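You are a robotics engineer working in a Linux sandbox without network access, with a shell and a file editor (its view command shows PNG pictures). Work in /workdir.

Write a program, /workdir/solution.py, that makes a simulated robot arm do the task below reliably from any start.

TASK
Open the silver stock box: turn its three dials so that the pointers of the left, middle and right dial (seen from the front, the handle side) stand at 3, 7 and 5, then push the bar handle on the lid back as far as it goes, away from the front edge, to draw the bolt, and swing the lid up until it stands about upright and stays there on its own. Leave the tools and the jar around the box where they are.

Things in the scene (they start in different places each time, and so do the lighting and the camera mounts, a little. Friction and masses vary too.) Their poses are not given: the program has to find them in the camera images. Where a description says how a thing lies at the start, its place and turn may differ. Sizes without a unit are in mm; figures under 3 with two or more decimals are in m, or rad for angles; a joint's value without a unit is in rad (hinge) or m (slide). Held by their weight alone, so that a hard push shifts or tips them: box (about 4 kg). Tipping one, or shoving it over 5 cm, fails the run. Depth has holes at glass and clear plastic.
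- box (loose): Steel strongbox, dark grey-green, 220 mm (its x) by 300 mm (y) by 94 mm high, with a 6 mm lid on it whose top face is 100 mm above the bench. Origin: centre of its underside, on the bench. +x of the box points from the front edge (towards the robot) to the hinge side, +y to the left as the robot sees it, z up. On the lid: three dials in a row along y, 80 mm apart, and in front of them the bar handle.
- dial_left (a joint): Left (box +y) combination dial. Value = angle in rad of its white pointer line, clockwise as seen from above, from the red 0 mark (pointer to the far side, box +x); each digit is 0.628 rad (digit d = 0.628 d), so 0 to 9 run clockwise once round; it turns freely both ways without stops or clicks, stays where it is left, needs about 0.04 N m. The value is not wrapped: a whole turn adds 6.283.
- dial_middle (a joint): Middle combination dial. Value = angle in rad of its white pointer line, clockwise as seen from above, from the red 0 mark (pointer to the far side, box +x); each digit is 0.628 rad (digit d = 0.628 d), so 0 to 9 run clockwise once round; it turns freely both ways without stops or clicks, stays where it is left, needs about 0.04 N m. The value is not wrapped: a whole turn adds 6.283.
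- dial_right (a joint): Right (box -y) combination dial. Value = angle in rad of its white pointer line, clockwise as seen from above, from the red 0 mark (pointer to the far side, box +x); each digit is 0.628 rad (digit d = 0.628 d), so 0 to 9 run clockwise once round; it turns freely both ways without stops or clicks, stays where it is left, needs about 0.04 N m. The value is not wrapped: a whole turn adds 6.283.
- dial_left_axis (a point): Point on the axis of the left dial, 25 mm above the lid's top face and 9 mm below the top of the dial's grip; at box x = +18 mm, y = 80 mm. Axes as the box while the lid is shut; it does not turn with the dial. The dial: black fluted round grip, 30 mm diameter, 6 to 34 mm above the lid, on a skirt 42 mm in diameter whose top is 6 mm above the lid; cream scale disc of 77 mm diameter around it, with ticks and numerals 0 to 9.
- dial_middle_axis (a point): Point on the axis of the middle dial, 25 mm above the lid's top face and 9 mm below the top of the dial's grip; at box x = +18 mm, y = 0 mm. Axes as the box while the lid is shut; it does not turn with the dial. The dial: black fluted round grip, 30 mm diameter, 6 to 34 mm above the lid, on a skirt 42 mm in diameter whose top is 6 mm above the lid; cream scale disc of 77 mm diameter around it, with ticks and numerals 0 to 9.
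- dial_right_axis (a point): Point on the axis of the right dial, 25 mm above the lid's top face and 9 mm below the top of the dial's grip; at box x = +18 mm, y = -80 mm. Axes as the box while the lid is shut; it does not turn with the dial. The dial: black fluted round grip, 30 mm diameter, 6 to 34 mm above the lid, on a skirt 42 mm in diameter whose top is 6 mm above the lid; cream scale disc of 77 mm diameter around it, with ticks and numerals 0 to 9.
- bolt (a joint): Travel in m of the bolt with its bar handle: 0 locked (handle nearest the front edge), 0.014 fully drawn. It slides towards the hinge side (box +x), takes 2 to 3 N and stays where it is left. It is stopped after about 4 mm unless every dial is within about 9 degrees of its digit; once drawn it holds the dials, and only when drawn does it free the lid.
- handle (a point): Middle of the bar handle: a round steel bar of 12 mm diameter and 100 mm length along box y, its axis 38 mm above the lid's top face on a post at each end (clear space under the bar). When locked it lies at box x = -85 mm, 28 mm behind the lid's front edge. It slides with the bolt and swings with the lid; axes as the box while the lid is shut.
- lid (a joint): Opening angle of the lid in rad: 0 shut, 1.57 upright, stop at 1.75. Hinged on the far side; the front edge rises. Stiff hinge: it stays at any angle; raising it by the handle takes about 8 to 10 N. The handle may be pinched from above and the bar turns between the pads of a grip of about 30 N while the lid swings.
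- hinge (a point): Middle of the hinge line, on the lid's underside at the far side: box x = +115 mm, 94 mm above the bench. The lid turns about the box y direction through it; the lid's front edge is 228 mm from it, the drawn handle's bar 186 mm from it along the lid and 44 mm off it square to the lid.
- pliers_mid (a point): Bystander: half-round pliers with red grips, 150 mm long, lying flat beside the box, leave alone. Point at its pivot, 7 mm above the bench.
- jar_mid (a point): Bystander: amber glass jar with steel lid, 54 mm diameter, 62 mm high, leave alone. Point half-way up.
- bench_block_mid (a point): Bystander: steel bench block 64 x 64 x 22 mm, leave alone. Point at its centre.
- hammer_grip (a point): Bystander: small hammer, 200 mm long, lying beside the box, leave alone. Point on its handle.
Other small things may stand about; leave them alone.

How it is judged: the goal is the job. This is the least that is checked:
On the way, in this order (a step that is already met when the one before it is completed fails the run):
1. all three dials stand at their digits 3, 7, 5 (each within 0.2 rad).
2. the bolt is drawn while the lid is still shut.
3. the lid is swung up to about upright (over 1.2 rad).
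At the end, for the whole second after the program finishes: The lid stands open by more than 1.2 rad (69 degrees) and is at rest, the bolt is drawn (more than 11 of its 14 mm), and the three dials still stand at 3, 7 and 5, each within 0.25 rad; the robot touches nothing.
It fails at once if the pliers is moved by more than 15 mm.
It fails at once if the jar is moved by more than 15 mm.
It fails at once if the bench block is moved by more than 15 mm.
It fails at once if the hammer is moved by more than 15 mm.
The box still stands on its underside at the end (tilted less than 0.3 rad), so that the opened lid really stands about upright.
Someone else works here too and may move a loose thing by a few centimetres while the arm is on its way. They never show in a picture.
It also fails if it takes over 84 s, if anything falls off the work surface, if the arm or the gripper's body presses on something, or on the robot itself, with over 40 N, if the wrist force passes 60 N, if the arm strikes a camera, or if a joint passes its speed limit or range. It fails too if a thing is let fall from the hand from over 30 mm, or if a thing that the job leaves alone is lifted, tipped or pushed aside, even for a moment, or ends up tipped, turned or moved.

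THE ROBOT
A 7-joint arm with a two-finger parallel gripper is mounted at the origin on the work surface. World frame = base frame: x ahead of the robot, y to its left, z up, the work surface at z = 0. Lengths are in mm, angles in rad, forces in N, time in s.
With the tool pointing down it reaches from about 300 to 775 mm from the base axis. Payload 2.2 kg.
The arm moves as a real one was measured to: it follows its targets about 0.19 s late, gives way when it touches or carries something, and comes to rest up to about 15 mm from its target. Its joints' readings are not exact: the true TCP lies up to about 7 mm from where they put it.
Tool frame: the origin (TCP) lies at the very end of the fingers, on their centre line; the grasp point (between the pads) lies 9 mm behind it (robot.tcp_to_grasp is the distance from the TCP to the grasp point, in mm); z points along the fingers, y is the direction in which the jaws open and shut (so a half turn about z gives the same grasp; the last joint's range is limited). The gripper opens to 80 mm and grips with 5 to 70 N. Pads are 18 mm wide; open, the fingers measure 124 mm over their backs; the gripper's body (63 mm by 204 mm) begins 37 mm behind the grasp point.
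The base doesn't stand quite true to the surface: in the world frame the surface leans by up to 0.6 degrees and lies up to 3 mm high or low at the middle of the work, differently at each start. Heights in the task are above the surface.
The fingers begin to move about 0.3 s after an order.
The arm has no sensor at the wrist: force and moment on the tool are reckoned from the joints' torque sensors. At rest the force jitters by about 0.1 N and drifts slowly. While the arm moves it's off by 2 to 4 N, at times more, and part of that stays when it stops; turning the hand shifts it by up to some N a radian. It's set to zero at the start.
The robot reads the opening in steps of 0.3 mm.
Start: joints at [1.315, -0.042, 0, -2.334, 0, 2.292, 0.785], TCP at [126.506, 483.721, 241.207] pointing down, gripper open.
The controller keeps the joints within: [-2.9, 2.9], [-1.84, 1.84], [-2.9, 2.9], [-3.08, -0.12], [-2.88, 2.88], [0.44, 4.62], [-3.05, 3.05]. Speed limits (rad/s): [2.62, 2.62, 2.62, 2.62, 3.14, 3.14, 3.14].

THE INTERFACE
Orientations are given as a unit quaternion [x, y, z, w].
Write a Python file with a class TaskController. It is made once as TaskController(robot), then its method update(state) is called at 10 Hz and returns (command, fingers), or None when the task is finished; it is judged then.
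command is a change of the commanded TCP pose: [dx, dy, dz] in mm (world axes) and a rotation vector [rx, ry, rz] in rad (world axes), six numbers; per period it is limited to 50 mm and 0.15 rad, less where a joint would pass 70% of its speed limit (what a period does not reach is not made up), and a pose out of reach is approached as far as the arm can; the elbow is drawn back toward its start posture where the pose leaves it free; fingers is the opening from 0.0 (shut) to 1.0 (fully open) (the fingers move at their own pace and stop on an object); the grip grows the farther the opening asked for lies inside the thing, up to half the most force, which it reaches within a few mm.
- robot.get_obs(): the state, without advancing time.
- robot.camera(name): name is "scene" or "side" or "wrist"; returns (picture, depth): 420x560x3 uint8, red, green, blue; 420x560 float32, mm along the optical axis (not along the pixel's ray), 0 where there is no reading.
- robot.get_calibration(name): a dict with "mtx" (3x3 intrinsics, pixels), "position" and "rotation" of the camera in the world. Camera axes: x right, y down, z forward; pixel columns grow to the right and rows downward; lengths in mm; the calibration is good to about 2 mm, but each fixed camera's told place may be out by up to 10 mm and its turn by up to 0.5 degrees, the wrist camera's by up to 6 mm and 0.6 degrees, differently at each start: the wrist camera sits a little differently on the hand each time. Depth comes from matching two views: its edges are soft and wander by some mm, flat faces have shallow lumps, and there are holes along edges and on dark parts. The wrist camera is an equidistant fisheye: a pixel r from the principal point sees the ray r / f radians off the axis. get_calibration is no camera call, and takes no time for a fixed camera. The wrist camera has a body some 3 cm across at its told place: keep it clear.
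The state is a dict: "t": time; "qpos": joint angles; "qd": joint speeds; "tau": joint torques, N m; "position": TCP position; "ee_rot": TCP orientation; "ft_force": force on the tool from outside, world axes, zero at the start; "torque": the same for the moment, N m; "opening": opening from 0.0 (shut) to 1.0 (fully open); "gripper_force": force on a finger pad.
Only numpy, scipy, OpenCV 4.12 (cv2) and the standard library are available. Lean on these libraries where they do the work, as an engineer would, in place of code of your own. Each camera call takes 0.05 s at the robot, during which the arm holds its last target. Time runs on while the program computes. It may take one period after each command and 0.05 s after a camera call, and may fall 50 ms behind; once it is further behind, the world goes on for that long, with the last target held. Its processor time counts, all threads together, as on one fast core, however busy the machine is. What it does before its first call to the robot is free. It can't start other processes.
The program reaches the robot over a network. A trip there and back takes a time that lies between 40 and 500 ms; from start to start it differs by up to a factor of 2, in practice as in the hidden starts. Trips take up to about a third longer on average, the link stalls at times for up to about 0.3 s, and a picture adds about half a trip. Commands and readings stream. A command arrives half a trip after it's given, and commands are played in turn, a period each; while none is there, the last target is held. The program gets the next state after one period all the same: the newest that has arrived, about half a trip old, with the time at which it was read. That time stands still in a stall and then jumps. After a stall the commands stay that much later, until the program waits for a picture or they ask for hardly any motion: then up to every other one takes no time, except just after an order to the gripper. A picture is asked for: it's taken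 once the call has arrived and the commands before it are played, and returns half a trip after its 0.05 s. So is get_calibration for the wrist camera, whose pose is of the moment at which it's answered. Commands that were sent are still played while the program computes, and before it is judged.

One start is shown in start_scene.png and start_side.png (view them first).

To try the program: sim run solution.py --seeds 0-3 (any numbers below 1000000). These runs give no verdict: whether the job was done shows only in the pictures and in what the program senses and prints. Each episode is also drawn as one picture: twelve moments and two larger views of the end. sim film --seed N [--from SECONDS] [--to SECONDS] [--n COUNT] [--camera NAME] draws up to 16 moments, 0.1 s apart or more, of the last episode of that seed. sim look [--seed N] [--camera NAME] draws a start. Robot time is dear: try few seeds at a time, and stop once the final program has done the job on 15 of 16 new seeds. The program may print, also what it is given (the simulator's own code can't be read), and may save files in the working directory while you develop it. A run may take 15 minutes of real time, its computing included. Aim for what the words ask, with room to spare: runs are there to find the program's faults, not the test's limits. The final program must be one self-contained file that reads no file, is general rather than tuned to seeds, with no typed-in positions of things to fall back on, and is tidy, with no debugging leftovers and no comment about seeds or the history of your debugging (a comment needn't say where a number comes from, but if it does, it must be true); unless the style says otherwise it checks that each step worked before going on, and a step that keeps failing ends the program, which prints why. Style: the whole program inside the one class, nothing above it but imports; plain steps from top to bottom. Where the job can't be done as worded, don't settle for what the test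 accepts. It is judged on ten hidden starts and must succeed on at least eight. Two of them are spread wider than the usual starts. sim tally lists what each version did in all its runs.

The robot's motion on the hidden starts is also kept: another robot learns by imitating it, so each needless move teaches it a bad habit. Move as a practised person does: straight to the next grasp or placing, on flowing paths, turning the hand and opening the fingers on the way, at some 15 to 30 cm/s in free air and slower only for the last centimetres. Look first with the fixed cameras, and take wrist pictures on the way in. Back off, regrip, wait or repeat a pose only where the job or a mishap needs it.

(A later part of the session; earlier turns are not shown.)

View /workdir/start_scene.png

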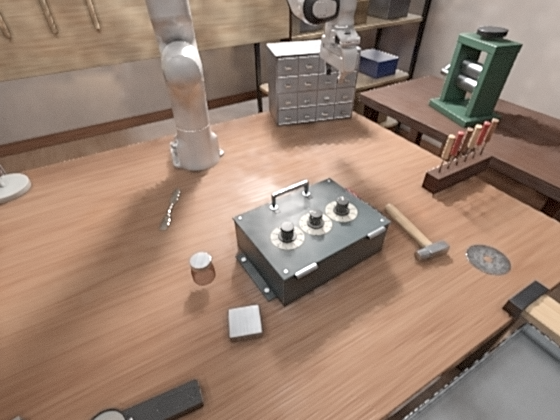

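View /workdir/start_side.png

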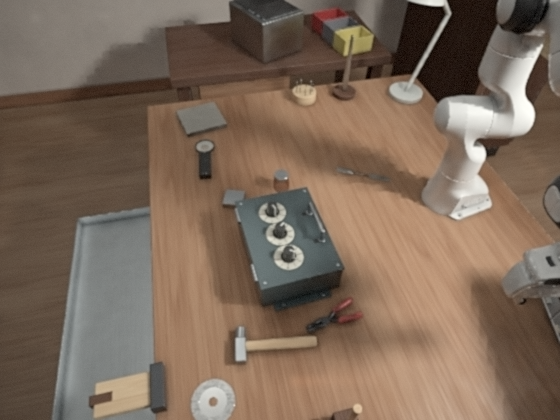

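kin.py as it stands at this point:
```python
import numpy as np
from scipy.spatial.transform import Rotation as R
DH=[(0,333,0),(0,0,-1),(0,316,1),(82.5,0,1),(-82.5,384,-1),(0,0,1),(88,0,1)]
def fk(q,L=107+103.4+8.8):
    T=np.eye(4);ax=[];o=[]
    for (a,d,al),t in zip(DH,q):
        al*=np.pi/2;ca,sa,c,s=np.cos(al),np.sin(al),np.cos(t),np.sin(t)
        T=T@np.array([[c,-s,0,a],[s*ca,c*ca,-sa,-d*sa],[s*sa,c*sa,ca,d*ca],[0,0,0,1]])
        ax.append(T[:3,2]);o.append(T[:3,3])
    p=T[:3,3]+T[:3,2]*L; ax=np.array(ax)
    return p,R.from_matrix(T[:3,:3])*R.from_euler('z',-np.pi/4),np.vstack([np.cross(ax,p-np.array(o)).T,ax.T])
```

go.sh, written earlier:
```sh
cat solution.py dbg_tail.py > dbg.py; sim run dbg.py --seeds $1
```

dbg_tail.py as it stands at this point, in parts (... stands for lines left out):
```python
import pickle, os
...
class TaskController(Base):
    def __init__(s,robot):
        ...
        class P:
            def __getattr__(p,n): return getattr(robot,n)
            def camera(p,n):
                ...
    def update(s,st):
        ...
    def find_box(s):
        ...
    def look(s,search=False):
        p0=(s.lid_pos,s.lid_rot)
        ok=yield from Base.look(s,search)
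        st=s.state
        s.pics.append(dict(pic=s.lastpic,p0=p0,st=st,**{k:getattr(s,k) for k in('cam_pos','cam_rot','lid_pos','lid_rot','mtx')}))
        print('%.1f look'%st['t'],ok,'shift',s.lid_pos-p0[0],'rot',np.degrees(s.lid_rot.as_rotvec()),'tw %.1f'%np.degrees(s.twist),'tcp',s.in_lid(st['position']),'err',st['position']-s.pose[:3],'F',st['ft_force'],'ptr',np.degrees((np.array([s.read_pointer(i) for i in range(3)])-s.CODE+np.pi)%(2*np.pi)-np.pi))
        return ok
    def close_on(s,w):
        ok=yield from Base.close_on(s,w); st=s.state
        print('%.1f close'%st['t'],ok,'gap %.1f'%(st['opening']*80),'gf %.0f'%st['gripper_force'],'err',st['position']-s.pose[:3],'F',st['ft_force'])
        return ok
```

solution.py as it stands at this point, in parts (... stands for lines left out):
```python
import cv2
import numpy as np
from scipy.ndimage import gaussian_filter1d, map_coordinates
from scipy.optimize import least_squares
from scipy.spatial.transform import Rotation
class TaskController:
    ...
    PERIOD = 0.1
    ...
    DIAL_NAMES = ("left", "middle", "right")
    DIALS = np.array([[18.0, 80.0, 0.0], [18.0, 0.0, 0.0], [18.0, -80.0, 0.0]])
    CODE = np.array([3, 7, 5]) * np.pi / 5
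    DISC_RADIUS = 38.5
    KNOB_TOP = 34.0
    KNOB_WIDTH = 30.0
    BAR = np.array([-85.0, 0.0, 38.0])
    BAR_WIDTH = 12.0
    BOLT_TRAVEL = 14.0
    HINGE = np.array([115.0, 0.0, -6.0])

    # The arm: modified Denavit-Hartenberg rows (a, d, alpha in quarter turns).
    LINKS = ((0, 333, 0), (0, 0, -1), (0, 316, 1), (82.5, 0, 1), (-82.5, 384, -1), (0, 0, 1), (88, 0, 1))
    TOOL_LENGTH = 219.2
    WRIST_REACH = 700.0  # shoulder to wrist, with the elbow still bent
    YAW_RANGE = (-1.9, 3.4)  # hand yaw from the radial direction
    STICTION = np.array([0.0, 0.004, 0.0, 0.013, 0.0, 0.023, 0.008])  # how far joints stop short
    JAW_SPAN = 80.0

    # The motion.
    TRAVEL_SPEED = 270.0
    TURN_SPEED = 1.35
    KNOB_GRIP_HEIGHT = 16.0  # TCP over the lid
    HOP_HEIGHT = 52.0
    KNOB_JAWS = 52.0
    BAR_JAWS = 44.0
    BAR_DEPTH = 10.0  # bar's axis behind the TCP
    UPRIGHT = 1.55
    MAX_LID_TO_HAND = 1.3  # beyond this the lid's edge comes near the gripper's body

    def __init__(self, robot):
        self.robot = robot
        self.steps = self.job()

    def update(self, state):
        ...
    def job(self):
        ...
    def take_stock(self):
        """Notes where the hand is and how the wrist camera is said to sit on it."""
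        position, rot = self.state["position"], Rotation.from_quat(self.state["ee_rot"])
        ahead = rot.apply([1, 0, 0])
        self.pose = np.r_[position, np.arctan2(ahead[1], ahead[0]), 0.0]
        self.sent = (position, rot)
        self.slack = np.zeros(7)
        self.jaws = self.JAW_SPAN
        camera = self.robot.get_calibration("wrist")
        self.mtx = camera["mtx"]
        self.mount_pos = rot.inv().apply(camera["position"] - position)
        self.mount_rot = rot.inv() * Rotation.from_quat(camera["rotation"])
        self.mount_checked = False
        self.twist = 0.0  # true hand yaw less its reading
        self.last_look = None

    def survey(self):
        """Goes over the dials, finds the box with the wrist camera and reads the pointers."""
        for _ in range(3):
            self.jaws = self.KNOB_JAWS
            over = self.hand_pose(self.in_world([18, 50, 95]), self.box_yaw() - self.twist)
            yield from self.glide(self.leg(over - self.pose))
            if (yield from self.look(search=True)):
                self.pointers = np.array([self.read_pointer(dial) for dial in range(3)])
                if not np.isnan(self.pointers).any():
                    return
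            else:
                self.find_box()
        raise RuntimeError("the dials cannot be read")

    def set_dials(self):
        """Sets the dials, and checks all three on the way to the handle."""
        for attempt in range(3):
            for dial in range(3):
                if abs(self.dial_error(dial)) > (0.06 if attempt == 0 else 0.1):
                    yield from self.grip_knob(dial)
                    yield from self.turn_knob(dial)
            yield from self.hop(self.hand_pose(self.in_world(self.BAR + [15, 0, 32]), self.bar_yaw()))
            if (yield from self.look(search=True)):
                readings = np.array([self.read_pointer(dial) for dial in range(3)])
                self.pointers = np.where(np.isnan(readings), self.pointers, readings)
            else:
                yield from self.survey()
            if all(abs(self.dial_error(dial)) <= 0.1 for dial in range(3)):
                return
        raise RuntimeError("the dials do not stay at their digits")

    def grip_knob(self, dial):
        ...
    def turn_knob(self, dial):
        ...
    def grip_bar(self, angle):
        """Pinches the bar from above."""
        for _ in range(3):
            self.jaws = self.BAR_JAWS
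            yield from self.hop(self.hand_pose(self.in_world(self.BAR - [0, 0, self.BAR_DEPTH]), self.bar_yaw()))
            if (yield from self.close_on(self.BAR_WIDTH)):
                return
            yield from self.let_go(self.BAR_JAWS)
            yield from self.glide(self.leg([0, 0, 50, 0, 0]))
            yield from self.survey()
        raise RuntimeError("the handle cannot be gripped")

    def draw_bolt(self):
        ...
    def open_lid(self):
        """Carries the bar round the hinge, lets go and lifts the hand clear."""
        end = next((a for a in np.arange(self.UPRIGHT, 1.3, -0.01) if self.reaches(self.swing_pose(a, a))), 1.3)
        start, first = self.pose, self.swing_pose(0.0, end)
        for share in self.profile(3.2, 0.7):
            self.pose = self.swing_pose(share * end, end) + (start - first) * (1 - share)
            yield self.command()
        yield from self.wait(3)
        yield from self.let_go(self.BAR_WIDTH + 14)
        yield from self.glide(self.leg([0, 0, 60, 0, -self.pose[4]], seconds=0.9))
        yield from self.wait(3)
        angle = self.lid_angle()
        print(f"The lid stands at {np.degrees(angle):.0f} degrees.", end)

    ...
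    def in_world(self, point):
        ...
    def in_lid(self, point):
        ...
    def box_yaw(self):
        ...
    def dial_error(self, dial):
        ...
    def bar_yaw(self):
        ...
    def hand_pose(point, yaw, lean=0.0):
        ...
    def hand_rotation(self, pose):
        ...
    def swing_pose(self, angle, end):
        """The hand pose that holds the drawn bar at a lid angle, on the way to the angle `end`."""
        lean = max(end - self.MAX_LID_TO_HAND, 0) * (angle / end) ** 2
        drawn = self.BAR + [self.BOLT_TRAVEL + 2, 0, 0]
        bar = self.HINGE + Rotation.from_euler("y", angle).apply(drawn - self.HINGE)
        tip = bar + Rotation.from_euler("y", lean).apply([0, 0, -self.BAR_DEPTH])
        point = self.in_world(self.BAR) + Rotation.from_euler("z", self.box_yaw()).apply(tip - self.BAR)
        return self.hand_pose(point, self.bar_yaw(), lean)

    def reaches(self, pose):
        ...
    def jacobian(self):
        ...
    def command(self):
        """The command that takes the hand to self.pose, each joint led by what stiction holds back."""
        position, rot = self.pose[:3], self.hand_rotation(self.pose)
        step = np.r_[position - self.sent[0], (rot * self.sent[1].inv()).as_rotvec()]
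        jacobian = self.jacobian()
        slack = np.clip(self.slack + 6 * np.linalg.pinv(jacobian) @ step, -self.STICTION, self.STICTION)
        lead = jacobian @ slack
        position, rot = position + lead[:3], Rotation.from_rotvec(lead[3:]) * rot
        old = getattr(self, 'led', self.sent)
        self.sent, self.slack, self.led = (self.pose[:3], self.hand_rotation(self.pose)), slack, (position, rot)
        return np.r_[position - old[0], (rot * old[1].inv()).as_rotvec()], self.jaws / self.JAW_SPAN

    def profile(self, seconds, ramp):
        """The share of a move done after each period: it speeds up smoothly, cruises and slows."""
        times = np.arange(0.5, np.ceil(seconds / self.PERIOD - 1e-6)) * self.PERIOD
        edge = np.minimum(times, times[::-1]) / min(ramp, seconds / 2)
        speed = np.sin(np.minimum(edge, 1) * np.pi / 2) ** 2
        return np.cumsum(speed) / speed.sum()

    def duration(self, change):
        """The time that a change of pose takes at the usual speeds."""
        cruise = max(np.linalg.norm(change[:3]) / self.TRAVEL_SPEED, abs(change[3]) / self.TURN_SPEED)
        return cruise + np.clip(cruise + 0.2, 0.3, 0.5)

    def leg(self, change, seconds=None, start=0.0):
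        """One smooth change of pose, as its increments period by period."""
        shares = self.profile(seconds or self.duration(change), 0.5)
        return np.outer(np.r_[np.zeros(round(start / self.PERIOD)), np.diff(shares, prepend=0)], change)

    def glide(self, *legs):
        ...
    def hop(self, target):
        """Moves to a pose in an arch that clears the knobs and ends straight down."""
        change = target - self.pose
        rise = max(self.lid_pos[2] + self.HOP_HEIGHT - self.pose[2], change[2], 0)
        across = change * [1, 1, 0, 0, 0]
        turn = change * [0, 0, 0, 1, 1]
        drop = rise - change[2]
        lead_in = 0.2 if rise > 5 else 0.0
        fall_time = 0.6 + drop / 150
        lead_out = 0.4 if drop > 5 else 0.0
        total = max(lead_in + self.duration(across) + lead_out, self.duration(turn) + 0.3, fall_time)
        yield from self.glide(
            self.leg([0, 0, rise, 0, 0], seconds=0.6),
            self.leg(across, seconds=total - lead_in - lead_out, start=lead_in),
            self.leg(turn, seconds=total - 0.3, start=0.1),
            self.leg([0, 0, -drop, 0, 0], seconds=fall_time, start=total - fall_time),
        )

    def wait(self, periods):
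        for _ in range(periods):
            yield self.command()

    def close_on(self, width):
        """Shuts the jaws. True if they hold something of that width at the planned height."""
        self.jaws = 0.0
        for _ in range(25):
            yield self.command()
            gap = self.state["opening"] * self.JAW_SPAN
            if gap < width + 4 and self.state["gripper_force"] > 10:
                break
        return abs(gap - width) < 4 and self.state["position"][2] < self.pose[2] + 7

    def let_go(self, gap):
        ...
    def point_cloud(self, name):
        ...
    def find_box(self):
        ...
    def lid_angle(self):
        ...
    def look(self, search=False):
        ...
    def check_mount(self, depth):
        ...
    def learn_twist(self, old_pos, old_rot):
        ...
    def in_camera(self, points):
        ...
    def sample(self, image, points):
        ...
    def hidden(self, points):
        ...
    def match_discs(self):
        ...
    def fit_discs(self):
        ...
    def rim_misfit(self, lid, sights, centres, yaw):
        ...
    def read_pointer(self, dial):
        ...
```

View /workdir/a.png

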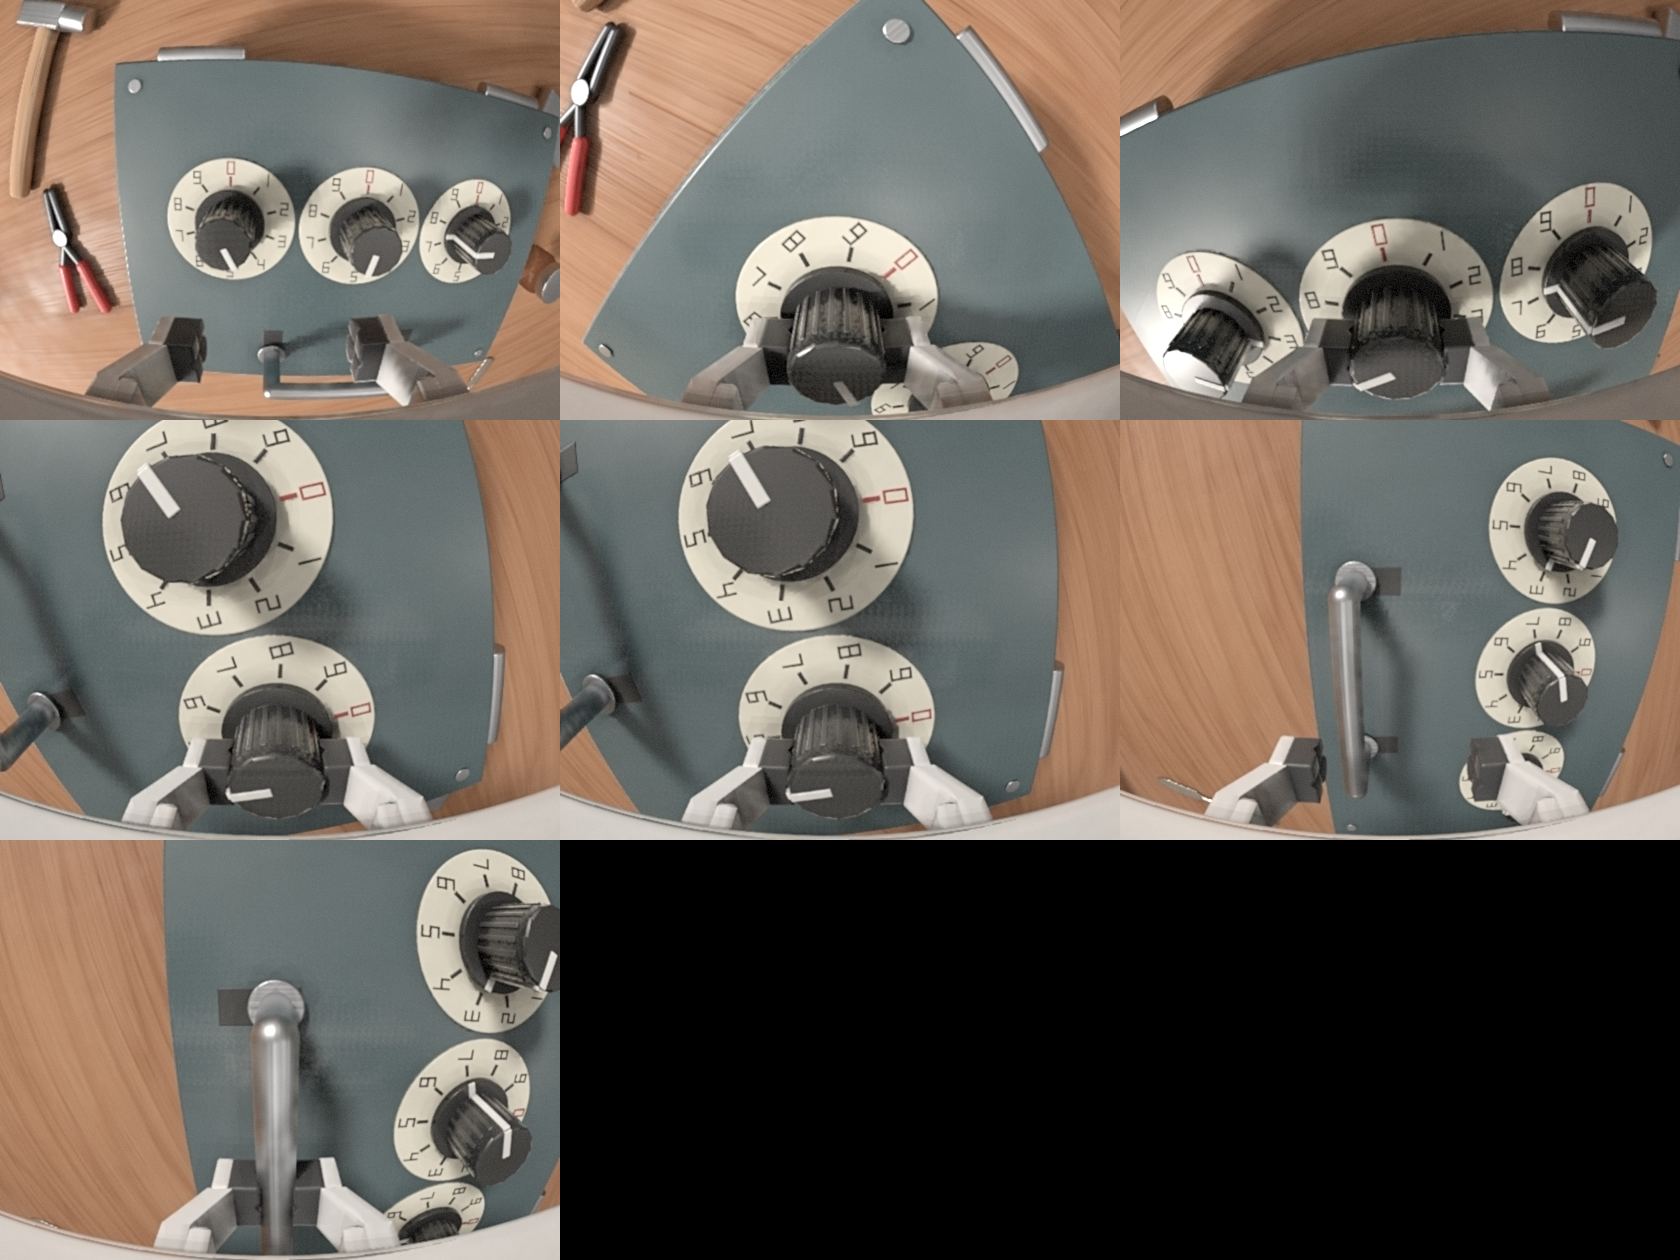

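```bash
cd /workdir; cat > v8.py <<'E'
import pickle,glob,numpy as np
from kin import *
np.set_printoptions(precision=1,suppress=True,linewidth=200)
def series(f):
    if f.startswith('d1'):
        b,log,pics=pickle.load(open(f,'rb')); return [(st,p,R.from_quat(r),j*80) for st,p,r,j in log]
    log,pics=pickle.load(open(f,'rb'));p=log[0][0]['position'].copy();r=R.from_quat(log[0][0]['ee_rot']);o=[]
    for st,pose,j,c in log[:-1]:
        p=p+c[:3];r=R.from_rotvec(c[3:])*r;o.append((st,p,r,j))
    return o
def qcmd(q,p,r):
    q=q.copy()
    for _ in range(6):
        P,Rr,J=fk(q);q+=np.linalg.pinv(J)@np.r_[p-P,(r*Rr.inv()).as_rotvec()]
    return q
if __name__=='__main__':
  for f in ['logs/590_-10.pkl']:
    S=series(f)
    for i in range(25,135):
        st=S[i][0];q=st['qpos'];qc=qcmd(q,*S[i-1][1:3])
        print('%.2f'%st['t'],(qc*1000)[[1,3,5]],(q*1000)[[1,3,5]],(qc-q)*1000,st['opening'].round(2) if hasattr(st['opening'],'round') else round(st['opening'],2))
E
python3 v8.py
```

```text
2.71 [  261.5 -2073.   2293.8] [   83.6 -2267.2  2383.4] [-65.8 177.9 -48.4 194.1  91.  -89.6  36.6] 0.65
2.81 [  313.8 -2006.5  2273.8] [  130.  -2218.1  2368.5] [-68.8 183.7 -42.3 211.6  96.8 -94.7  40.5] 0.65
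2.92 [  356.7 -1948.8  2255.5] [  182.6 -2158.3  2343. ] [-65.7 174.1 -32.1 209.5  91.7 -87.5  42.8] 0.65
3.01 [  383.5 -1910.8  2243.3] [  228.2 -2103.   2323.9] [-58.3 155.3 -22.4 192.2  80.3 -80.6  42.6] 0.65
3.11 [  393.3 -1895.   2238.6] [  276.8 -2041.6  2304.4] [-41.4 116.5  -9.8 146.6  60.5 -65.8  36.8] 0.65
3.21 [  392.8 -1893.5  2238.7] [  319.4 -1987.3  2287.6] [-22.6  73.4   0.9  93.8  42.2 -48.9  28.7] 0.65
3.32 [  390.6 -1894.   2239.7] [  352.8 -1945.3  2275.9] [ -8.5  37.7   6.4  51.3  29.1 -36.1  21.7] 0.65
3.41 [  388.8 -1894.4  2240.6] [  369.2 -1925.3  2271.4] [ -3.4  19.6   7.   30.8  22.7 -30.8  17.2] 0.65
3.69 [  386.2 -1894.2  2243.8] [  378.6 -1910.9  2269.3] [ -1.6   7.6   1.4  16.7   8.6 -25.5  11.5] 0.65
3.78 [  394.4 -1888.1  2259.6] [  378.6 -1910.1  2269.1] [ 0.3 15.8  3.1 22.   9.6 -9.4 14. ] 0.65
3.89 [  413.  -1875.6  2297.2] [  378.6 -1909.   2269.1] [ 4.3 34.4  6.4 33.3 11.7 28.1 19.7] 0.65
3.99 [  438.5 -1861.4  2309.2] [  379.2 -1905.8  2269.1] [ 7.4 59.3 10.6 44.4 13.8 40.1 25.4] 0.65
4.09 [  465.5 -1850.2  2326. ] [  384.4 -1897.7  2275.8] [ 8.3 81.2 13.4 47.4 15.6 50.2 26.9] 0.65
4.18 [  488.2 -1846.7  2346.3] [  395.9 -1888.2  2285.6] [ 4.9 92.2 14.6 41.5 16.5 60.6 16.5] 0.65
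4.28 [  509.2 -1872.   2368. ] [  415.9 -1878.7  2299.8] [-1.8 93.3 14.6  6.7 17.1 68.1 -1.4] 0.65
4.38 [  524.6 -1873.6  2386.1] [  441.1 -1871.8  2318.6] [-5.7 83.4 11.2 -1.8 16.  67.5 -5.3] 0.65
4.49 [  533.8 -1874.7  2397.8] [  471.3 -1871.3  2335.3] [-5.7 62.5  6.7 -3.4 12.3 62.4 -3.2] 0.65
4.58 [  536.9 -1875.7  2403. ] [  497.9 -1871.3  2353.2] [-3.2 39.   3.4 -4.4  7.7 49.8 -0.4] 0.65
4.69 [  536.  -1876.6  2404.2] [  521.9 -1871.3  2372.5] [ 1.  14.1 -0.3 -5.3  1.5 31.8  3.4] 0.65
4.78 [  534.9 -1877.4  2404.8] [  532.9 -1871.3  2381.9] [ 4.1  2.  -2.8 -6.1 -3.  22.9  6.4] 0.65
4.88 [  534.  -1877.8  2405.3] [  536.1 -1871.3  2385.2] [ 6.2 -2.1 -4.4 -6.5 -5.4 20.1  9.5] 0.65
4.99 [  533.3 -1878.1  2405.7] [  536.1 -1871.1  2386.7] [ 7.4 -2.8 -5.3 -7.  -6.3 19.  12.5] 0.65
5.08 [  532.8 -1878.2  2406.1] [  536.1 -1871.1  2387.7] [ 7.8 -3.3 -5.7 -7.1 -6.5 18.4 13.7] 0.65
5.18 [  532.2 -1878.3  2406.4] [  536.1 -1871.1  2388.4] [ 7.9 -3.9 -5.8 -7.2 -6.6 18.  14.1] 0.56
5.29 [  531.7 -1878.4  2406.8] [  536.1 -1871.1  2389.1] [ 7.8 -4.5 -5.9 -7.4 -6.6 17.7 14.2] 0.43
5.38 [  531.2 -1878.5  2407.1] [  535.9 -1871.   2389.3] [ 7.8 -4.7 -5.3 -7.5 -5.8 17.7 14.2] 0.36
5.48 [  530.5 -1878.6  2407.4] [  535.5 -1871.1  2389.4] [ 7.5 -5.  -4.8 -7.6 -6.4 18.  11.5] 0.36
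5.59 [  528.  -1878.4  2407.9] [  535.1 -1871.   2389.3] [  3.1  -7.1  -0.   -7.4 -10.1  18.5 -12.9] 0.36
5.69 [  523.  -1877.8  2408.6] [  534.8 -1871.   2389.4] [ -7.5 -11.8  11.4  -6.8 -18.4  19.2 -71.1] 0.36
5.79 [  519.6 -1876.6  2409.5] [  534.4 -1870.8  2389.3] [ -25.2  -14.8   29.9   -5.9  -29.2   20.1 -161.4] 0.36
5.88 [  518.4 -1876.5  2410.2] [  533.8 -1870.6  2389.4] [ -43.4  -15.4   49.    -5.8  -39.5   20.8 -253.1] 0.36
5.98 [  517.7 -1877.8  2410.6] [  533.  -1870.6  2389.5] [ -54.6  -15.3   61.    -7.2  -46.1   21.1 -310.3] 0.36
6.08 [  517.3 -1879.5  2410.8] [  532.2 -1870.6  2389.6] [ -59.3  -14.8   66.5   -8.9  -49.1   21.2 -335.3] 0.36
6.18 [  517.4 -1879.5  2410.8] [  531.5 -1870.6  2389.7] [ -56.8  -14.2   64.5   -8.9  -47.1   21.1 -322.5] 0.36
6.28 [  517.5 -1879.5  2410.7] [  531.2 -1870.6  2390. ] [ -46.9  -13.7   54.6   -8.9  -39.3   20.7 -269.6] 0.36
6.38 [  517.6 -1879.4  2410.7] [  531.1 -1870.6  2390.4] [ -32.   -13.5   39.5   -8.9  -28.    20.3 -190.1] 0.36
6.49 [  517.6 -1879.4  2410.7] [  531.1 -1870.6  2390.8] [ -16.1  -13.5   23.2   -8.9  -16.3   19.9 -105.7] 0.36
6.58 [  517.6 -1879.5  2410.7] [  531.1 -1870.6  2391. ] [ -7.9 -13.5  14.8  -8.9 -10.3  19.7 -62. ] 0.36
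6.68 [  517.6 -1879.5  2410.7] [  531.2 -1870.6  2391.2] [ -2.5 -13.6   9.2  -8.9  -5.9  19.5 -32.6] 0.36
6.96 [  517.5 -1879.5  2410.7] [  531.2 -1870.6  2391.3] [  0.6 -13.7   5.9  -8.9  -2.9  19.4 -15. ] 0.36
7.08 [  517.5 -1879.5  2410.7] [  531.2 -1870.6  2391.3] [  0.8 -13.7   5.7  -8.9  -2.7  19.4 -13.8] 0.36
7.17 [  517.5 -1879.5  2410.7] [  531.2 -1870.6  2391.3] [  0.9 -13.7   5.6  -8.9  -2.6  19.4 -13.3] 0.36
7.28 [  517.5 -1879.5  2410.7] [  531.2 -1870.6  2391.3] [  1.  -13.7   5.5  -8.9  -2.6  19.4 -12.9] 0.37
7.38 [  516.  -1879.4  2400.5] [  530.2 -1868.7  2394.2] [  0.2 -14.2   4.  -10.7  -3.    6.3 -12.2] 0.47
7.47 [  505.7 -1877.6  2352.2] [  528.9 -1866.7  2394.3] [ -0.7 -23.2   2.8 -10.9  -3.1 -42.1 -12.1] 0.59
7.58 [  486.  -1878.1  2331.8] [  527.9 -1866.6  2394.3] [ -2.  -41.9   2.7 -11.5  -2.5 -62.5 -13.4] 0.64
7.67 [  462.6 -1883.4  2313.8] [  526.4 -1866.6  2386.5] [ -8.4 -63.8   1.7 -16.8  -1.1 -72.7 -21.4] 0.65
7.78 [  442.1 -1899.   2308.9] [  519.2 -1866.6  2371.1] [-22.3 -77.1  -1.6 -32.5   1.  -62.1 -38.9] 0.65
7.88 [  426.8 -1921.5  2362.1] [  503.9 -1866.6  2352.8] [-41.4 -77.1  -5.6 -54.9   6.3   9.3 -63.4] 0.65
7.97 [  413.8 -1943.3  2371. ] [  486.4 -1866.8  2338.1] [-56.6 -72.6  -9.7 -76.5  10.7  32.9 -83.6] 0.65
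8.07 [  405.7 -1963.   2382.5] [  468.3 -1871.1  2338. ] [-63.5 -62.7 -11.1 -91.9  14.8  44.5 -93.4] 0.65
8.17 [  406.2 -1977.   2397.1] [  452.4 -1882.2  2338. ] [-58.4 -46.2  -8.8 -94.8  17.1  59.1 -87.8] 0.65
8.27 [  423.9 -1983.7  2413.4] [  440.5 -1899.7  2343.2] [-43.1 -16.7  -3.5 -84.   16.6  70.2 -67.8] 0.65
8.38 [  437.  -1985.6  2428.5] [  434.4 -1920.7  2357.3] [-23.5   2.6   3.6 -64.8  15.   71.1 -41.3] 0.65
8.47 [  449.6 -1986.6  2442.2] [  434.3 -1940.1  2373. ] [-10.9  15.3   7.6 -46.5  13.5  69.2 -22.8] 0.65
8.57 [  458.4 -1987.3  2451.6] [  436.7 -1957.5  2390.1] [ -6.   21.7   8.7 -29.8  12.7  61.5 -14.8] 0.65
8.68 [  462.  -1987.9  2455.8] [  443.3 -1967.6  2405.9] [ -6.   18.8   8.6 -20.3  12.6  49.9 -14. ] 0.65
8.78 [  462.2 -1988.3  2456.3] [  452.  -1971.8  2418.1] [ -6.1  10.2   8.7 -16.5  12.5  38.2 -13.9] 0.65
8.87 [  461.9 -1988.6  2456.4] [  459.2 -1972.5  2425.3] [ -6.2   2.7   8.9 -16.1  12.4  31.1 -13.8] 0.65
8.97 [  461.7 -1988.8  2456.4] [  463.9 -1972.5  2429.3] [ -6.3  -2.2   8.9 -16.3  12.4  27.2 -13.8] 0.65
9.07 [  461.6 -1988.9  2456.5] [  464.7 -1972.5  2429.9] [ -6.3  -3.    8.9 -16.4  12.4  26.6 -13.8] 0.65
9.17 [  461.6 -1988.9  2456.5] [  464.7 -1972.5  2430.2] [ -6.3  -3.    8.9 -16.4  12.4  26.3 -13.8] 0.65
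9.27 [  461.6 -1988.9  2456.5] [  464.7 -1972.5  2430.3] [ -6.3  -3.    8.9 -16.4  12.4  26.1 -13.8] 0.56
9.38 [  461.6 -1988.9  2456.5] [  464.7 -1972.5  2430.3] [ -6.3  -3.    8.9 -16.4  12.4  26.1 -13.8] 0.43
9.45 [  461.6 -1988.9  2456.5] [  464.2 -1973.8  2430.5] [ -7.1  -2.6   6.7 -15.1  10.3  26.  -13.7] 0.36
9.57 [  461.6 -1988.9  2456.4] [  464.2 -1973.8  2430.5] [ -4.2  -2.6   3.9 -15.1  12.1  25.9   1.1] 0.36
9.68 [  461.5 -1987.6  2454.3] [  464.2 -1973.8  2430.5] [  0.3  -2.6  -0.6 -13.8  15.3  23.8  25.5] 0.36
9.78 [  461.5 -1984.4  2449.1] [  464.2 -1973.8  2430.5] [ 11.1  -2.7 -11.9 -10.7  22.9  18.6  84.8] 0.36
9.87 [  461.6 -1979.4  2440.8] [  464.2 -1973.8  2430.5] [ 27.9  -2.6 -29.   -5.6  33.   10.3 173.6] 0.36
9.97 [  461.9 -1973.8  2431.6] [  464.1 -1973.8  2430.5] [ 44.6  -2.3 -45.8  -0.1  39.7   1.1 256.2] 0.36
10.07 [  462.4 -1970.   2425.2] [  464.1 -1973.8  2430.5] [ 56.8  -1.7 -58.3   3.8  45.   -5.3 317.8] 0.36
10.18 [  463.1 -1967.3  2420.4] [  464.1 -1973.8  2430.5] [ 60.7  -1.  -62.6   6.5  46.7 -10.1 338.2] 0.36
10.26 [  464.1 -1964.7  2415.6] [  464.1 -1973.8  2430.5] [ 66.   -0.  -68.3   9.1  50.5 -14.9 368. ] 0.36
10.37 [  465.1 -1962.3  2410.1] [  464.3 -1973.8  2430.2] [ 64.4   0.8 -67.   11.5  49.7 -20.1 360.9] 0.36
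10.47 [  466.  -1962.2  2407.9] [  464.8 -1973.8  2429.8] [ 58.5   1.1 -61.1  11.6  45.5 -21.9 328.8] 0.36
10.57 [  466.4 -1962.1  2407.7] [  465.4 -1973.8  2429.4] [ 48.2   1.  -50.5  11.7  38.2 -21.8 272.4] 0.36
10.67 [  466.4 -1962.1  2407.7] [  466.  -1973.8  2429.2] [ 34.8   0.4 -36.7  11.7  29.1 -21.6 200. ] 0.36
10.78 [  466.1 -1962.2  2407.9] [  466.5 -1973.8  2429.2] [ 18.7  -0.5 -20.1  11.7  18.4 -21.3 113.2] 0.36
10.88 [  465.7 -1962.2  2408.1] [  466.7 -1973.8  2429.2] [  9.1  -1.  -10.1  11.6  12.1 -21.1  61.2] 0.36
10.97 [  465.4 -1962.3  2408.3] [  466.7 -1973.8  2429.2] [  4.6  -1.3  -5.4  11.5   8.9 -20.9  36.5] 0.36
11.27 [  465.2 -1962.3  2408.4] [  466.7 -1973.8  2429.2] [  0.7  -1.5  -1.4  11.5   6.3 -20.8  15.6] 0.36
11.37 [  465.2 -1962.3  2408.4] [  466.7 -1973.8  2429.2] [  0.5  -1.6  -1.2  11.5   6.1 -20.8  14.5] 0.36
11.46 [  465.1 -1962.3  2408.4] [  466.7 -1973.8  2429.2] [  0.4  -1.6  -1.   11.5   6.  -20.8  13.7] 0.36
11.55 [  465.1 -1962.3  2408.4] [  466.7 -1973.8  2429.2] [  0.2  -1.6  -0.9  11.5   5.9 -20.8  12.9] 0.37
11.67 [  455.8 -1962.   2406.9] [  466.7 -1971.6  2429.2] [  0.6 -10.9  -0.8   9.6   5.3 -22.3  11.6] 0.47
11.76 [  444.9 -1961.2  2395.4] [  466.7 -1969.3  2429.2] [  2.1 -21.8  -2.3   8.1   2.1 -33.8  12.7] 0.58
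11.87 [  424.5 -1961.5  2374.1] [  466.6 -1965.4  2429.2] [  3.9 -42.1  -5.6   3.9  -3.4 -55.1  14.2] 0.64
11.96 [  399.7 -1991.2  2354.8] [  464.8 -1961.   2427.2] [ -3.6 -65.2  -8.2 -30.2 -10.2 -72.3  -8.1] 0.65
12.07 [  380.5 -2003.8  2348.3] [  456.  -1956.6  2412.3] [-18.1 -75.5 -15.  -47.3 -12.8 -64.  -29.3] 0.65
12.16 [  367.7 -2021.5  2395.4] [  442.8 -1956.8  2388. ] [-39.2 -75.1 -20.7 -64.7  -7.    7.4 -62. ] 0.65
12.26 [  358.7 -2036.9  2405.4] [  426.7 -1961.6  2371.7] [-56.4 -68.  -22.9 -75.3  -0.6  33.7 -91.6] 0.65
12.36 [  356.5 -2047.1  2413.4] [  410.7 -1970.7  2371.7] [-58.1 -54.2 -21.8 -76.4   1.6  41.7 -96.9] 0.65
12.47 [  370.9 -2052.5  2425.7] [  395.6 -1982.2  2372.1] [-41.1 -24.7 -15.3 -70.3  -0.8  53.6 -74. ] 0.65
12.57 [  383.4 -2054.5  2440.5] [  386.4 -1995.   2376.7] [-19.4  -3.   -6.2 -59.5  -2.9  63.8 -44. ] 0.65
12.66 [  397.4 -2055.8  2456. ] [  384.8 -2007.1  2384.8] [ -4.5  12.6   0.7 -48.7  -3.7  71.2 -23.2] 0.65
12.77 [  410.7 -2056.7  2470.3] [  385.6 -2023.7  2399.9] [  3.1  25.1   4.9 -33.   -3.2  70.3 -12.3] 0.65
12.86 [  419.8 -2057.4  2480.1] [  390.  -2034.2  2414.6] [  2.7  29.9   5.2 -23.2  -2.4  65.5 -11.5] 0.65
12.97 [  423.7 -2057.8  2484.4] [  399.9 -2040.9  2431.6] [  0.4  23.7   2.5 -16.8  -3.1  52.8 -11. ] 0.65
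13.06 [  423.8 -2058.1  2485. ] [  410.2 -2043.2  2443.7] [ -0.9  13.6   0.3 -15.   -4.1  41.3 -10.4] 0.65
13.17 [  423.4 -2058.5  2485.1] [  420.4 -2043.4  2453.1] [ -0.9   3.   -1.3 -15.1  -5.7  32.   -9.3] 0.65
13.26 [  423.1 -2058.7  2485.2] [  425.  -2043.4  2456.9] [ -0.1  -1.9  -1.8 -15.3  -6.7  28.3  -8.2] 0.65
13.36 [  422.9 -2058.9  2485.3] [  426.  -2043.4  2457.7] [  0.7  -3.1  -2.  -15.5  -7.3  27.5  -6.9] 0.65
13.46 [  422.8 -2058.9  2485.3] [  426.  -2043.4  2458.2] [  1.5  -3.3  -2.  -15.5  -7.6  27.1  -5.5] 0.65
13.56 [  422.6 -2058.9  2485.4] [  426.  -2043.4  2458.4] [  1.9  -3.4  -2.3 -15.5  -7.8  27.   -4.2] 0.56
13.66 [  422.5 -2059.   2485.5] [  426.  -2043.4  2458.6] [  2.2  -3.5  -2.5 -15.6  -8.   26.9  -3.1] 0.45
13.77 [  422.4 -2059.   2485.5] [  425.9 -2043.7  2458.7] [  2.7  -3.5  -2.1 -15.3  -6.9  26.9  -1.3] 0.36
13.87 [  422.2 -2058.9  2485.5] [  425.8 -2043.7  2458.7] [  2.8  -3.6  -1.9 -15.3  -8.   26.8  -3.4] 0.36
13.96 [  421.5 -2058.5  2485. ] [  425.8 -2043.7  2458.7] [ -1.4  -4.3   2.3 -14.8 -11.2  26.3 -26.9] 0.36
14.07 [  419.8 -2057.2  2483.5] [  425.7 -2043.7  2458.7] [-11.9  -5.9  13.  -13.5 -17.9  24.8 -84.5] 0.36
14.16 [  417.5 -2055.2  2481.2] [  425.6 -2043.7  2458.7] [ -28.7   -8.1   29.7  -11.5  -26.3   22.5 -172.2] 0.36
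```

```bash
cd /workdir; python3 - <<'E'
s=open('solution.py').read()
def rep(a,b):
    global s
    assert s.count(a)==1,a
    s=s.replace(a,b)
rep("[0.0, 0.004, 0.0, 0.013, 0.0, 0.023, 0.008]","[0.0, 0.0, 0.0, 0.014, 0.0, 0.024, 0.0]")
rep("WRIST_REACH = 700.0","WRIST_REACH = 707.0")
rep("BAR_DEPTH = 10.0  # bar's axis behind the TCP","BAR_DEPTH = 12.0  # bar's axis behind the TCP")
rep("UPRIGHT = 1.55","UPRIGHT = 1.6")
rep("MAX_LID_TO_HAND = 1.3 ","MAX_LID_TO_HAND = 1.36 ")
rep("[0, 0, -self.BAR_DEPTH])\n        point","[0, 0, 3.0 * angle - self.BAR_DEPTH])\n        point")
a=s.index("        position, rot = self.pose[:3], self.hand_rotation(self.pose)\n");b=s.index("    def profile")
s=s[:a]+'''        jacobian = self.jacobian()
        joint_step = np.linalg.pinv(jacobian) @ np.r_[self.pose[:3] - self.last_point, 0, 0, 0]
        self.last_point = self.pose[:3]
        self.heading = np.clip(self.heading + joint_step / 0.003, -1, 1)
        self.slack += 0.35 * (self.heading * self.STICTION - self.slack)
        lead = jacobian @ self.slack
        position, rot = self.pose[:3] + lead[:3], Rotation.from_rotvec(lead[3:]) * self.hand_rotation(self.pose)
        change = np.r_[position - self.sent[0], (rot * self.sent[1].inv()).as_rotvec()]
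        self.sent = (position, rot)
        return change, self.jaws / self.JAW_SPAN

'''+s[b:]
rep("        self.slack = np.zeros(7)\n","        self.last_point = position\n        self.heading = np.zeros(7)\n        self.slack = np.zeros(7)\n")
rep('''        yield from self.wait(3)
        yield from self.let_go(self.BAR_WIDTH + 14)
        yield from self.glide(self.leg([0, 0, 60, 0, -self.pose[4]], seconds=0.9))
''','''        yield from self.settle()
        self.jaws = self.BAR_WIDTH + 16
        give = self.state["position"] - self.pose[:3]
        self.last_point = self.last_point + 0 * give
        yield from self.glide(
            self.leg(np.r_[0.7 * give, 0, 0], seconds=0.4),
            self.leg([0, 0, 60, 0, 0], seconds=0.9, start=0.4),
            self.leg([0, 0, 0, 0, -self.pose[4]], seconds=0.7, start=0.6),
        )
''')
rep("    def close_on(",'''    def settle(self):
        """Holds the pose until the arm has caught up with it."""
        for _ in range(20):
            yield self.command()
            if np.linalg.norm(self.jacobian()[:3] @ self.state["qd"]) < 20:
                return

    def close_on(''')
rep("yield from self.glide(self.leg(over - self.pose))","yield from self.glide(self.leg(over - self.pose, seconds=self.duration(over - self.pose) + 0.4, ramp=0.9))")
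rep("seconds=None, start=0.0):","seconds=None, start=0.0, ramp=0.5):")
rep("self.duration(change), 0.5)","self.duration(change), ramp)")
rep("self.BAR + [15, 0, 32]","self.BAR + [5, -15, 36]")
rep("            yield from self.hop(self.hand_pose(self.in_world(self.BAR + [5","            self.jaws = self.BAR_JAWS\n            yield from self.hop(self.hand_pose(self.in_world(self.BAR + [5")
rep("lead_in = 0.2 if","lead_in = 0.3 if")
open('solution.py','w').write(s)
s=open('dbg_tail.py').read()
s=s.replace("'F',st['ft_force']","'F',st['ft_force'],'yawerr %.1f'%s.ye()")
s+='''    def ye(s):
        return np.degrees((Rotation.from_quat(s.state['ee_rot'])*s.hand_rotation(s.pose).inv()).as_rotvec()[2])
'''
open('dbg_tail.py','w').write(s)
E
sh go.sh 2-7
```

```text
seed 2: ran (28.32 s)
  peaks (forces smoothed over 0.04 s; joint_speed as a share of its limit): {'wrist_N': 12.06, 'joint_speed': 0.49}
  printed:
    box [535.8  14.3  98.1] -26.9
    3.8 look True shift [-13.5 -14.7   6.7] rot [  0.    0.2 -27.4] tw 2.9 tcp [24.1 68.8 92.2] err [ 1.2 -1.2  3.8] F [-1.4 -1.8  1.6] yawerr 1.0 ptr [ 76.  -41.2  98. ]
    5.6 close True gap 29.0 gf 35 err [ 0.1  0.2 -2.8] F [-2.3 -0.7  1.8] yawerr 0.6
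    7.4 look True shift [-1.2  1.4  3.5] rot [ -2.7   0.5 -28.5] tw 3.0 tcp [18.2 79.7 13.2] err [ 0.1  0.6 -3. ] F [-1.8 -0.1 -1.7] yawerr -1.3 ptr [1.1 nan nan]
    10.0 close True gap 29.0 gf 35 err [-0.2 -2.4 -0.5] F [-3.8 -2.9  4.5] yawerr -0.4
    11.6 look True shift [ 0.8 -1.4 -4.9] rot [ -0.1  -0.1 -26.8] tw 3.5 tcp [17.  -0.7 20.6] err [-0.4 -1.8 -0.4] F [-5.4 -1.6  4.9] yawerr 1.4 ptr [ 0.4 -1.   nan]
    14.2 close True gap 29.0 gf 35 err [-0.6  0.4 -0.8] F [-2.6 -0.6  2.5] yawerr -0.4
    16.4 look True shift [-1.1  0.6 -0.9] rot [ -0.   -0.8 -27.2] tw 2.7 tcp [ 17.9 -79.6  16.1] err [-1.7  1.2 -0.9] F [-2.8 -0.5  2.3] yawerr -1.4 ptr [ nan -3.9  3.3]
    18.6 look True shift [ 1.1 -0.4  1.4] rot [ -0.   -1.5 -27.9] tw 2.3 tcp [-75.7 -15.7  68.6] err [ 4.  -2.  -4.9] F [-0.5 -0.4 -0.4] yawerr 1.1 ptr [ 0.8 -1.9  nan]
    20.6 close True gap 11.2 gf 30 err [ 0.7 -1.2 -0.9] F [-0.3 -2.3  0.4] yawerr 0.5
    21.8 look True shift [ 0.2  1.  -0.6] rot [  0.   -1.3 -27.7] tw 2.4 tcp [-70.6  -1.6  25.3] err [-3.7  1.1 -1.1] F [-2.5 -0.8 -2.3] yawerr -0.4 ptr [ 1.6 -2.7  nan]
    The lid stands at 86 degrees. 1.6
    log 535_14
seed 3: ran (29.33 s)
  peaks (forces smoothed over 0.04 s; joint_speed as a share of its limit): {'wrist_N': 11.7, 'joint_speed': 0.4}
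  printed:
    box [513.1  -1.3 100.9] -11.5
    3.7 look True shift [-0.1 -5.4  1.1] rot [  0.2   0.1 -11.5] tw 2.6 tcp [19.6 54.5 97.7] err [ 2.3 -1.6  4. ] F [-1.3 -2.2 -2. ] yawerr 1.1 ptr [112.8 -89.3  60.5]
    5.6 close True gap 29.0 gf 35 err [ 0.3 -0.6 -1.9] F [ 0.  -1.1  0.6] yawerr 0.8
    8.0 look True shift [ 0.9 -1.   0.2] rot [ -0.7  -0.7 -11. ] tw 2.3 tcp [18.5 79.9 14.4] err [ 0.5 -0.7 -2.2] F [-0.4 -1.1 -3.4] yawerr -1.3 ptr [4.4 nan nan]
    8.8 look True shift [-4.1  2.4 -3.7] rot [  2.2   0.1 -14. ] tw 2.3 tcp [18.4 80.2 14.6] err [ 0.5 -0.7 -2.3] F [-2.2 -0.3 -1.6] yawerr -1.0 ptr [-3.1  nan  nan]
    11.5 close True gap 29.0 gf 35 err [ 2.7 -0.5 -1.1] F [-3.5  0.4  1.4] yawerr -0.3
    13.6 look True shift [ 2.6 -2.1  2.8] rot [  0.1  -0.1 -10.9] tw 3.4 tcp [18.5  0.1 12.3] err [ 3.3 -0.5 -0.8] F [ 5.3 -1.  -5.1] yawerr 1.4 ptr [-4.1  0.2  nan]
    16.3 close True gap 29.0 gf 35 err [-0.6 -0.  -1.5] F [ 1.3 -2.   1.5] yawerr -0.7
    17.9 look True shift [-1.3 -0.6 -1.1] rot [ -0.5  -0.6 -11.1] tw 2.6 tcp [ 18.4 -79.1  14.7] err [-1.2  0.4 -1.6] F [-4.2  0.2  3.5] yawerr -1.5 ptr [ nan -2.2  2.9]
    20.0 look True shift [0.4 0.5 0.9] rot [ -0.2  -1.3 -11.7] tw 2.3 tcp [-75.5 -17.3  69.5] err [ 3.4 -2.2 -4.6] F [ 0.8  1.  -0.5] yawerr 1.1 ptr [-2.8 -1.4  nan]
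    21.8 close True gap 10.9 gf 35 err [ 0.6 -2.  -1. ] F [-1.  -2.2  2. ] yawerr 0.5
    22.9 look True shift [ 0.5  0.8 -0.9] rot [ -0.2  -1.  -11.7] tw 2.3 tcp [-70.5  -2.8  25.5] err [-3.3 -1.3 -1.1] F [-3.  -0.8 -2.5] yawerr 0.1 ptr [-1.9 -2.   nan]
    The lid stands at 88 degrees. 1.6
    log 513_-1
seed 4: ran (11.8 s)
  peaks (forces smoothed over 0.04 s; joint_speed as a share of its limit): {'wrist_N': 4.45, 'joint_speed': 0.38}
  printed:
    box [581.1 107.3  93.6] -11.0
    3.6 look True shift [ 2.1 -0.2 14.3] rot [ -0.2   0.6 -11. ] tw 2.8 tcp [15.8 48.5 85.1] err [ 0.5 -0.9  4. ] F [3.6 3.8 0.5] yawerr 0.9 ptr [110.6 -59.4  45.7]
    5.5 close True gap 29.3 gf 35 err [-0.9 -0.5 -2.7] F [ 3.6 -0.   0.1] yawerr 0.4
    8.0 look True shift [15.3 -5.9  9.5] rot [-7.3 -1.1  0.1] tw 2.8 tcp [18.5 77.8 12.3] err [ 0.3 -2.3 -3.3] F [ 6.6  0.9 -3.8] yawerr -1.3 ptr [11.3  nan  nan]
    8.8 look True shift [12.7 -1.   5.7] rot [-10.5  -0.4   9. ] tw 2.8 tcp [18.  77.1 11.2] err [ 0.5 -2.3 -3.4] F [ 4.4 -1.5  0.7] yawerr -1.2 ptr [13.6  nan  nan]
    9.7 look True shift [-2.1  0.4  1.2] rot [-11.6  -3.7   7.7] tw 2.8 tcp [18.8 76.9 10.7] err [ 0.8 -2.2 -3.3] F [ 4.9 -1.4  2.1] yawerr -0.9 ptr [-7.3  nan  nan]
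    10.5 look True shift [ 7.7 -0.4 -0.3] rot [-10.8  -1.8  13. ] tw 2.8 tcp [18.3 77.  10.8] err [ 0.7 -2.2 -3.3] F [ 2.5 -0.6  3.5] yawerr 1.4 ptr [6.9 nan nan]
    Stopped: the left dial does not follow the hand
    log 581_107
seed 5: ran (27.05 s)
  peaks (forces smoothed over 0.04 s; joint_speed as a share of its limit): {'wrist_N': 12.14, 'joint_speed': 0.35}
  printed:
    box [567.4  73.   98.9] -21.8
    3.8 look True shift [ 0.8 -4.1  6.3] rot [  0.4   0.5 -22.5] tw 2.9 tcp [15.1 53.7 92.5] err [ 0.7 -0.7  3.8] F [ 2.7 -3.5 -1. ] yawerr 0.9 ptr [ 56.4 -42.9  39.7]
    5.6 close True gap 29.0 gf 35 err [-1.7 -0.3 -3. ] F [ 4.8 -1.7  1.8] yawerr 0.4
    7.3 look True shift [ 0.8 -1.3 -1.6] rot [  0.7  -0.4 -21.6] tw 2.5 tcp [17.3 78.9 13.4] err [-1.5 -1.4 -3.2] F [ 2.2 -2.  -2.9] yawerr -1.3 ptr [3.9 nan nan]
    9.9 close True gap 29.0 gf 35 err [-1.1  0.3 -1.1] F [-1.4 -0.8  4.6] yawerr -0.3
    11.4 look True shift [-1.1  0.7  0.4] rot [  0.1   0.1 -23.4] tw 2.0 tcp [18.2 -0.1 14.8] err [-1.   0.1 -0.9] F [ 3.3 -0.7 -1.1] yawerr 1.4 ptr [0.2 2.4 nan]
    14.1 close True gap 29.0 gf 35 err [-0.7 -0.5 -1.2] F [ 1.5 -1.8  1.1] yawerr -0.7
    15.6 look True shift [-0.1 -0.5 -0.9] rot [ -0.    0.2 -22.8] tw 2.1 tcp [ 17.1 -81.2  15.5] err [-0.6 -1.4 -1.2] F [ 2.1 -1.6 -1.8] yawerr -1.4 ptr [nan 0.7 1. ]
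    17.6 look True shift [-0.3 -0.7  1.3] rot [  0.2  -1.  -22.8] tw 2.4 tcp [-75.4 -11.1  69.3] err [ 4.1  1.1 -5. ] F [ 0.8 -0.5 -1.1] yawerr -0.1 ptr [2.  1.1 nan]
    19.4 close True gap 10.9 gf 35 err [-0.7 -1.1 -1.4] F [ 1.1 -1.   1. ] yawerr 0.4
    20.5 look True shift [ 0.3  1.6 -0.5] rot [  0.2  -0.6 -22.6] tw 2.5 tcp [-70.7  -2.7  24.6] err [-4.2  0.3 -1.6] F [-2.1 -1.  -2.1] yawerr -0.4 ptr [3.2 0.4 nan]
    The lid stands at 88 degrees. 1.6
    log 567_73
seed 6: ran (28.74 s, 0.05 s of it while the program computed)
  peaks (forces smoothed over 0.04 s; joint_speed as a share of its limit): {'wrist_N': 10.95, 'joint_speed': 0.39}
  printed:
    box [580.3 163.9 102.7] 25.3
    3.6 look True shift [  0.  -11.8   5.5] rot [-0.2  1.1 25.3] tw 2.4 tcp [22.  58.9 94.2] err [ 1.4 -1.3  4.4] F [ 2.  -2.6 -0.2] yawerr 0.4 ptr [ 39.8 -93.7  97.8]
    5.4 close True gap 29.0 gf 35 err [-0.3 -0.7 -2.7] F [-1.5 -1.8  2.5] yawerr 0.4
    6.9 look True shift [ 0.8 -0.1 -0.6] rot [-0.2  0.2 25.5] tw 2.3 tcp [17.3 79.2 13.8] err [ 0.1 -1.2 -2.8] F [ 0.6 -0.2 -2.8] yawerr -1.5 ptr [0.6 nan nan]
    9.6 close True gap 29.0 gf 35 err [-0.3 -2.2 -1.3] F [-0.4 -1.7  2.4] yawerr -0.5
    11.8 look True shift [ 0.1 -0.6 -0.2] rot [-0.1  0.5 24.8] tw 2.2 tcp [17.1  0.8 15.4] err [-0.9 -0.5 -0.9] F [ 1.  -3.1  0.2] yawerr 1.3 ptr [ nan -2.3 99.1]
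    14.6 close True gap 29.3 gf 35 err [-1.3  0.1 -1.9] F [-0.8 -7.7 -0.6] yawerr -0.2
    16.9 look True shift [-0.3 -1.  -1.5] rot [-0.5  0.8 24.8] tw 1.7 tcp [ 17.1 -81.   14.6] err [-0.6 -2.1 -2.4] F [ 1.9 -2.6 -2.1] yawerr -1.3 ptr [ nan -1.6  3.6]
    19.2 look True shift [-0.7 -0.5  0.3] rot [-0.2 -0.6 24.9] tw 2.0 tcp [-73.1 -16.6  70.4] err [ 4.7  0.1 -5.1] F [-1.4  1.3  0.2] yawerr -0.4 ptr [ 0.9 -1.   nan]
    21.1 close True gap 10.9 gf 35 err [ 2.1 -1.4 -1.6] F [-3.9 -1.1  2.6] yawerr 0.8
    22.2 look True shift [ 0.7  1.  -0.3] rot [-0.2 -0.4 24.8] tw 1.9 tcp [-72.4  -3.   24.6] err [-2.9 -3.8 -1.5] F [-5.8  0.6 -1.8] yawerr 0.7 ptr [ nan -1.5  nan]
    The lid stands at 80 degrees. 1.49
    log 580_163
seed 7: ran (27.65 s)
  peaks (forces smoothed over 0.04 s; joint_speed as a share of its limit): {'wrist_N': 11.46, 'joint_speed': 0.37}
  printed:
    box [556.  195.1 101.3] 5.7
    3.4 look True shift [ 0.8 -7.9  7.6] rot [0.  0.4 5.7] tw 2.5 tcp [18.3 56.4 91.8] err [ 1.1 -1.5  4.3] F [-0.  -1.9 -0.5] yawerr 0.9 ptr [ 47.3 -64.2  38.1]
    5.2 close True gap 29.0 gf 35 err [ 0.  -0.3 -2.8] F [-0.9 -1.5  3.6] yawerr 0.4
    6.8 look True shift [ 0.8 -0.1 -0.6] rot [-0.2 -0.7  5.9] tw 2.3 tcp [17.9 79.4 13.7] err [ 0.3 -0.6 -3. ] F [ 1.8 -0.5 -0.2] yawerr -1.3 ptr [1.5 nan nan]
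    9.5 close True gap 29.0 gf 35 err [-0.8 -1.3 -1.3] F [-3.4  0.3  4.3] yawerr -0.3
    11.2 look True shift [-0.7 -0.2 -0.6] rot [-0.  -0.   5.1] tw 2.0 tcp [17.4 -0.  15.9] err [-1.1 -0.6 -1. ] F [-0.7 -0.6 -0.5] yawerr 1.3 ptr [-0.4  1.2 38.7]
    14.1 close True gap 29.3 gf 35 err [-0.7 -0.3 -1.9] F [-2.6 -6.2  2.3] yawerr -0.5
    15.8 look True shift [-0.4 -0.6 -1.4] rot [-0.4  0.   5.4] tw 1.7 tcp [ 17.3 -80.6  15. ] err [-0.7 -1.1 -2. ] F [-0.7 -2.5 -0.7] yawerr -1.4 ptr [ nan  1.6 -0.6]
    18.2 look True shift [ 0.3 -0.4  1. ] rot [-0.1 -1.5  5.2] tw 1.8 tcp [-74.2 -13.1  70. ] err [ 4.   1.8 -5.1] F [-1.1  0.1  1. ] yawerr -0.8 ptr [1.6 1.5 nan]
    20.0 close True gap 10.9 gf 35 err [ 0.7 -1.5 -1.4] F [-0.6  0.5  2.2] yawerr 0.4
    21.1 look True shift [ 0.1  1.2 -0.3] rot [-0.1 -1.2  5.2] tw 1.8 tcp [-70.7  -2.9  24.5] err [-3.2 -2.1 -1.5] F [-3.4  0.5 -2. ] yawerr 0.1 ptr [2.6 0.9 nan]
    The lid stands at 84 degrees. 1.53
    log 556_195
seed 2 drawn, picture: /workdir/pics/film_14_2.png
seed 3 drawn, picture: /workdir/pics/film_14_3.png
seed 4 drawn, picture: /workdir/pics/film_14_4.png
seed 5 drawn, picture: /workdir/pics/film_14_5.png
seed 6 drawn, picture: /workdir/pics/film_14_6.png
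seed 7 drawn, picture: /workdir/pics/film_14_7.png
6 run
```

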